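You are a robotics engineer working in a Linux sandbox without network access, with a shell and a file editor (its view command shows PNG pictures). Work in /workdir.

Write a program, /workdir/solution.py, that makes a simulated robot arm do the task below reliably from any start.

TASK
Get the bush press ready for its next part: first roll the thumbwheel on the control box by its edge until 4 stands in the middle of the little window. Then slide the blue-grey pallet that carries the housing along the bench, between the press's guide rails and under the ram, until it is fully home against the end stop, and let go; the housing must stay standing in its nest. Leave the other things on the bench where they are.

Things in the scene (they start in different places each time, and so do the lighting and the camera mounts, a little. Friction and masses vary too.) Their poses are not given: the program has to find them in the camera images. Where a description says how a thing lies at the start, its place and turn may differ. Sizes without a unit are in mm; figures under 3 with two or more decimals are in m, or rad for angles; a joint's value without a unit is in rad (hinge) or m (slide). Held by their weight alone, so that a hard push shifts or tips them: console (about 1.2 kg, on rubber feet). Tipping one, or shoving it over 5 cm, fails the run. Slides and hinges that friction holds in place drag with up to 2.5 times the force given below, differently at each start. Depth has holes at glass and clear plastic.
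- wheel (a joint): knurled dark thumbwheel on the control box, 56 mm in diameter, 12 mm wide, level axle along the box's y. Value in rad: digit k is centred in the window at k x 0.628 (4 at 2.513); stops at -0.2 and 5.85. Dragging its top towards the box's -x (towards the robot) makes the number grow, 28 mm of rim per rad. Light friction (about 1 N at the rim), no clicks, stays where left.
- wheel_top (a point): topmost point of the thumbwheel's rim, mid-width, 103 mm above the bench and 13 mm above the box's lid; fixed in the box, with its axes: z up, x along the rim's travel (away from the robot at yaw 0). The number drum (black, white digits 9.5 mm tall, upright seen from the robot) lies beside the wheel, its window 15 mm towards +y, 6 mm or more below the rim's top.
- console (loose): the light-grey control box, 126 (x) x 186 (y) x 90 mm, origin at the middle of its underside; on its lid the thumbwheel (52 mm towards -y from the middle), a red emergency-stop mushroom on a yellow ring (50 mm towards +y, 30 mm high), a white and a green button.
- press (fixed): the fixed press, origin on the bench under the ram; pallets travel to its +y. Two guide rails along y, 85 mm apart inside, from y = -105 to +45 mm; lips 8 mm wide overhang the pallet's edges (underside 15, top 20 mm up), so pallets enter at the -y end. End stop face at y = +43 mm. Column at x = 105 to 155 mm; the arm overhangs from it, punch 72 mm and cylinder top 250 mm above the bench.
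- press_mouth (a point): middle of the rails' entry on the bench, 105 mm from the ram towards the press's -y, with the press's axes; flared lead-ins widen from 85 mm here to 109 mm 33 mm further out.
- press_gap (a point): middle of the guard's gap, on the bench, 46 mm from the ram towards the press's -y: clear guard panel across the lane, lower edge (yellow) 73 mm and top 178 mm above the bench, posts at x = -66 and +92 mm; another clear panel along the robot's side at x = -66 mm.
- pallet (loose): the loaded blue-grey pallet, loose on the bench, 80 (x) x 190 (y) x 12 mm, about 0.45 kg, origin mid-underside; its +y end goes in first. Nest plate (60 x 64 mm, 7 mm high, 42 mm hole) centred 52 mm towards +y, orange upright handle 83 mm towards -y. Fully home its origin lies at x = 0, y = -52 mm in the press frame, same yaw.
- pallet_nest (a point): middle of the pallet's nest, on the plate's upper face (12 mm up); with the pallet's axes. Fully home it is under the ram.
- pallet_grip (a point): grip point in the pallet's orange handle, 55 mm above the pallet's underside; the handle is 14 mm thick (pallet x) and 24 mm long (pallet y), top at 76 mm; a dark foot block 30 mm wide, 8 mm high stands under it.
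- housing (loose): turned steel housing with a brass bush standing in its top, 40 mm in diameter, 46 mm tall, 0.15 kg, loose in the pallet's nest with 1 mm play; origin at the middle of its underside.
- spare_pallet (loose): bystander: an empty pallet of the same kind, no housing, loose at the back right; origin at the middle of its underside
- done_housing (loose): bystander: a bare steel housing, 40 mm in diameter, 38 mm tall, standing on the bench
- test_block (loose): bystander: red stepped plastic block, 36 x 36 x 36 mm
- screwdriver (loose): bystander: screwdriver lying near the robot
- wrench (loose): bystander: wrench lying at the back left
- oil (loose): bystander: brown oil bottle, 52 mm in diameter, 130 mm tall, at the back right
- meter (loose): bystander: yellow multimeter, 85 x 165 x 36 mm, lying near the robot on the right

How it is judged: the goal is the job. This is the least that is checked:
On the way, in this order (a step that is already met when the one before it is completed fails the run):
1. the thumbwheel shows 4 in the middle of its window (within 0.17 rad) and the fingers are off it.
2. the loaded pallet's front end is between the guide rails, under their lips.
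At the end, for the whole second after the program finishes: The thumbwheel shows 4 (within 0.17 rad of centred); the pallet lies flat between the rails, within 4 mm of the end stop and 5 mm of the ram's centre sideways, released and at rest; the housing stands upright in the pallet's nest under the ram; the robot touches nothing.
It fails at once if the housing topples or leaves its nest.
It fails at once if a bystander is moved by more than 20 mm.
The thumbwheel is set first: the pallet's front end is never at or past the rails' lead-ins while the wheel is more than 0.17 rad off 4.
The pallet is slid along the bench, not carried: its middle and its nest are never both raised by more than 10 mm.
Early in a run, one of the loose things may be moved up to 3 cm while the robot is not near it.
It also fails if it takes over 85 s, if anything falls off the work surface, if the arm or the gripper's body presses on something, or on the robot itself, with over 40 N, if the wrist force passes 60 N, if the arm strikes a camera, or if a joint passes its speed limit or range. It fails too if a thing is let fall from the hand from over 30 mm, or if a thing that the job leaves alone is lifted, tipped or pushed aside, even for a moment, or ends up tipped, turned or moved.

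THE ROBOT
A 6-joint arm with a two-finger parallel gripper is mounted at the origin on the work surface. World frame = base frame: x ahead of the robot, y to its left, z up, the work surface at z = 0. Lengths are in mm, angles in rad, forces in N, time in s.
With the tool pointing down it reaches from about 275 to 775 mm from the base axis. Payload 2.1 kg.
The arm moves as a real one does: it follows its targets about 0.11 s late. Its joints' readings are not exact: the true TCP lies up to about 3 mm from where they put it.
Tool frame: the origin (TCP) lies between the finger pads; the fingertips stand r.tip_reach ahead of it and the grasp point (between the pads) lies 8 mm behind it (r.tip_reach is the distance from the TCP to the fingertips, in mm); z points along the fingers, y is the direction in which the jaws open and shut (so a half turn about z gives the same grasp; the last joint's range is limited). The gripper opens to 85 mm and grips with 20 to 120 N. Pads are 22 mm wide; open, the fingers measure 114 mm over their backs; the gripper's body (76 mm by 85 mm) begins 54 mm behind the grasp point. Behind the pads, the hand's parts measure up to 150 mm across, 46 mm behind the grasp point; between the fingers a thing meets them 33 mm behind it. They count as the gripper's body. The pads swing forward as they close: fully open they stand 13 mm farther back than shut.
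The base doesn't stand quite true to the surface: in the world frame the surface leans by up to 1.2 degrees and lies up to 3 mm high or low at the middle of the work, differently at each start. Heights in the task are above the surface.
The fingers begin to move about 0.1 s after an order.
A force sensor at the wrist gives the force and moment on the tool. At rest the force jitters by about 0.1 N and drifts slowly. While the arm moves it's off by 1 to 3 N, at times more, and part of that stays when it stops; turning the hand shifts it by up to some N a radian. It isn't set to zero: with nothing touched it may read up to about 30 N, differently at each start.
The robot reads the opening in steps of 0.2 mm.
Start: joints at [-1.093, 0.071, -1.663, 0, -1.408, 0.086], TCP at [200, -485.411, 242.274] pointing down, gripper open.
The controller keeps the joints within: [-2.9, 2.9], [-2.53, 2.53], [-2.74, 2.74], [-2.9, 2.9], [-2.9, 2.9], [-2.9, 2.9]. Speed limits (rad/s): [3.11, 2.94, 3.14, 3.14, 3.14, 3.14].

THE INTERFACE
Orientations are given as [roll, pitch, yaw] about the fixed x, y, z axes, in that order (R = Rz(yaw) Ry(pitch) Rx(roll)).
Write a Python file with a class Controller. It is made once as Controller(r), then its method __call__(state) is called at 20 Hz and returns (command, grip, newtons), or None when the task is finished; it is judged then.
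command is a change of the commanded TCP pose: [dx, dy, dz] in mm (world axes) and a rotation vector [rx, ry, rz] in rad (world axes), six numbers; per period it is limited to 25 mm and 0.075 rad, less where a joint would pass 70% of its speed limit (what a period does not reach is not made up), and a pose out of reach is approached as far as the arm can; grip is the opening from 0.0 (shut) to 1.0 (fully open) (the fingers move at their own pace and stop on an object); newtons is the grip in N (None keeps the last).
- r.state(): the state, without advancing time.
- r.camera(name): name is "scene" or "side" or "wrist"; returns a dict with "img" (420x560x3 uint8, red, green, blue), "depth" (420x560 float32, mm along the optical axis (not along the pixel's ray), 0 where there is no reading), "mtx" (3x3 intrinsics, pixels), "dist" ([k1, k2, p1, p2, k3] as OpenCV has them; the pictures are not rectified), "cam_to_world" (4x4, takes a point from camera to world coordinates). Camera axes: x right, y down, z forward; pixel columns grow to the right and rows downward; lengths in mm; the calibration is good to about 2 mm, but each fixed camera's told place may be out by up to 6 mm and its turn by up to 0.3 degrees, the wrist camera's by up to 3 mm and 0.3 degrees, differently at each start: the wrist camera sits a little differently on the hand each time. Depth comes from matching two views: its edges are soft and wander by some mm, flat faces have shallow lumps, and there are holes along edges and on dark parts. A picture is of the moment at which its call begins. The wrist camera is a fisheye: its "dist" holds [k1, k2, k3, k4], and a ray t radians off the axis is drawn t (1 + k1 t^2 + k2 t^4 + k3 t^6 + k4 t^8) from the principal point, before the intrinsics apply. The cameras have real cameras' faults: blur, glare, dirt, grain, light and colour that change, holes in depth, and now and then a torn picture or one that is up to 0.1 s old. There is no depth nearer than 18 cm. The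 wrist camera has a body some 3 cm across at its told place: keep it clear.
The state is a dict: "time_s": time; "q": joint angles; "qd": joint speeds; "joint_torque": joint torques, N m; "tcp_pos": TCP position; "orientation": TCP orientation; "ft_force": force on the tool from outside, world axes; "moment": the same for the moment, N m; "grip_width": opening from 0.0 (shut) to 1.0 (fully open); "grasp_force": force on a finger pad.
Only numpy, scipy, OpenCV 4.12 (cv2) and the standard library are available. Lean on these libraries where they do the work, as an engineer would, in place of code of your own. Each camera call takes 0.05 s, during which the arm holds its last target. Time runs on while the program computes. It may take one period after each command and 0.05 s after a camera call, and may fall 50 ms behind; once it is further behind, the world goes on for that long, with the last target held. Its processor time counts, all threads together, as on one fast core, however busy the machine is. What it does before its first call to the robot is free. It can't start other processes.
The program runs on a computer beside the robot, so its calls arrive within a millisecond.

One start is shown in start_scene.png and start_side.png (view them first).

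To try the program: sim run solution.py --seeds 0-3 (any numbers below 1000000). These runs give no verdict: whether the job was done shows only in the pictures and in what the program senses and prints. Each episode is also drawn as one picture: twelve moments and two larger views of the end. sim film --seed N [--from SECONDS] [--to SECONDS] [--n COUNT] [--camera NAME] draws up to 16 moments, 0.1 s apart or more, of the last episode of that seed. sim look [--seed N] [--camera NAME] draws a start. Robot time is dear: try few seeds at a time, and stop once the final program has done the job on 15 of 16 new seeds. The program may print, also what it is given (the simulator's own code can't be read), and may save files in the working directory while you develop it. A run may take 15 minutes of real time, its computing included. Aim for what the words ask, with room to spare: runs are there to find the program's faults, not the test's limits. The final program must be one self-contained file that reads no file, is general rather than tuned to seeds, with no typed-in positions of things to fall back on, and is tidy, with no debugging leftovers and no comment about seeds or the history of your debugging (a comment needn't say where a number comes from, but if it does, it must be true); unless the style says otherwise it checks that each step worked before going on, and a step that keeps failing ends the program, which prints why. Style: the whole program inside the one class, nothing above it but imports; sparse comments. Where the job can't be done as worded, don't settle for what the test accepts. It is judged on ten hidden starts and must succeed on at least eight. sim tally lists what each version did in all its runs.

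View /workdir/start_scene.png

View /workdir/start_side.png

```bash
cd /workdir; ls -la; sim --help; sim run --help; sim look --help; sim film --help; python3 -c "import matplotlib; print('mpl')"; nproc
```

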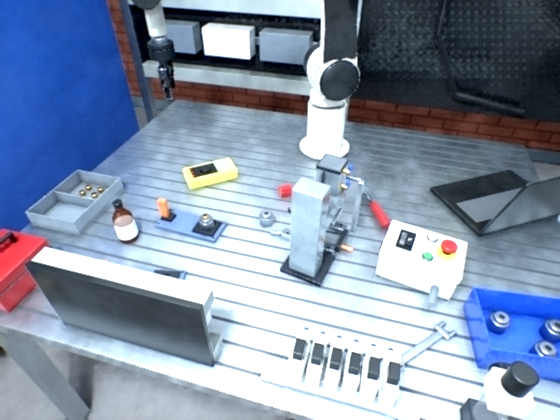

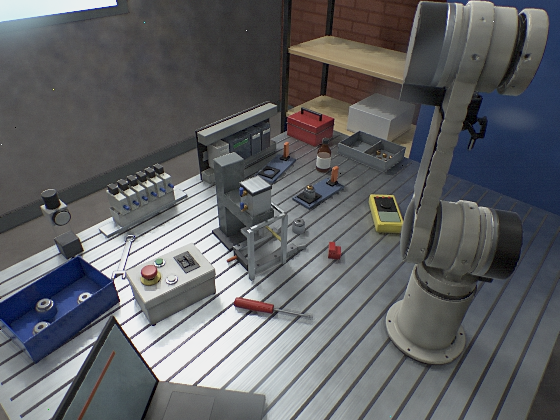

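```text
total 708
drwxr-xr-x  3 agent agent   4096 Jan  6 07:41 .
drwxr-xr-x 23 root  root    4096 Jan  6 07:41 ..
drwxr-xr-x  2 agent agent   4096 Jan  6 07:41 pics
-rw-r--r--  1 agent agent 306851 Jan  1  1970 start_scene.png
-rw-r--r--  1 agent agent 403495 Jan  1  1970 start_side.png
usage: sim [-h] {run,look,film,tally} ...

positional arguments:
  {run,look,film,tally}

options:
  -h, --help            show this help message and exit
usage: sim run [-h] [--seeds SEEDS] [--film] program

positional arguments:
  program

options:
  -h, --help     show this help message and exit
  --seeds SEEDS
  --film
usage: sim look [-h] [--seed SEED] [--camera CAMERA]

options:
  -h, --help       show this help message and exit
  --seed SEED
  --camera CAMERA
usage: sim film [-h] [--seed SEED] [--from START] [--to STOP] [--n N]
                [--camera CAMERA]

options:
  -h, --help       show this help message and exit
  --seed SEED
  --from START
  --to STOP
  --n N
  --camera CAMERA
4
Traceback (most recent call last):
  File "<string>", line 1, in <module>
    import matplotlib; print('mpl')
    ^^^^^^^^^^^^^^^^^
ModuleNotFoundError: No module named 'matplotlib'
```

```bash
cd /workdir; for s in 1 2 3; do sim look --seed $s; done; sim look --seed 1 --camera wrist; ls pics; sim tally; python3 -c "import cv2,scipy,numpy;print(cv2.__version__,scipy.__version__,numpy.__version__)"
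```

```text
picture: /workdir/pics/look_1.png
picture: /workdir/pics/look_2.png
picture: /workdir/pics/look_3.png
picture: /workdir/pics/look_4.png
look_1.png
look_2.png
look_3.png
look_4.png
no runs yet
4.12.0 1.16.1 2.3.5
```

View /workdir/pics/look_1.png

View /workdir/pics/look_2.png

View /workdir/pics/look_3.png

View /workdir/pics/look_4.png

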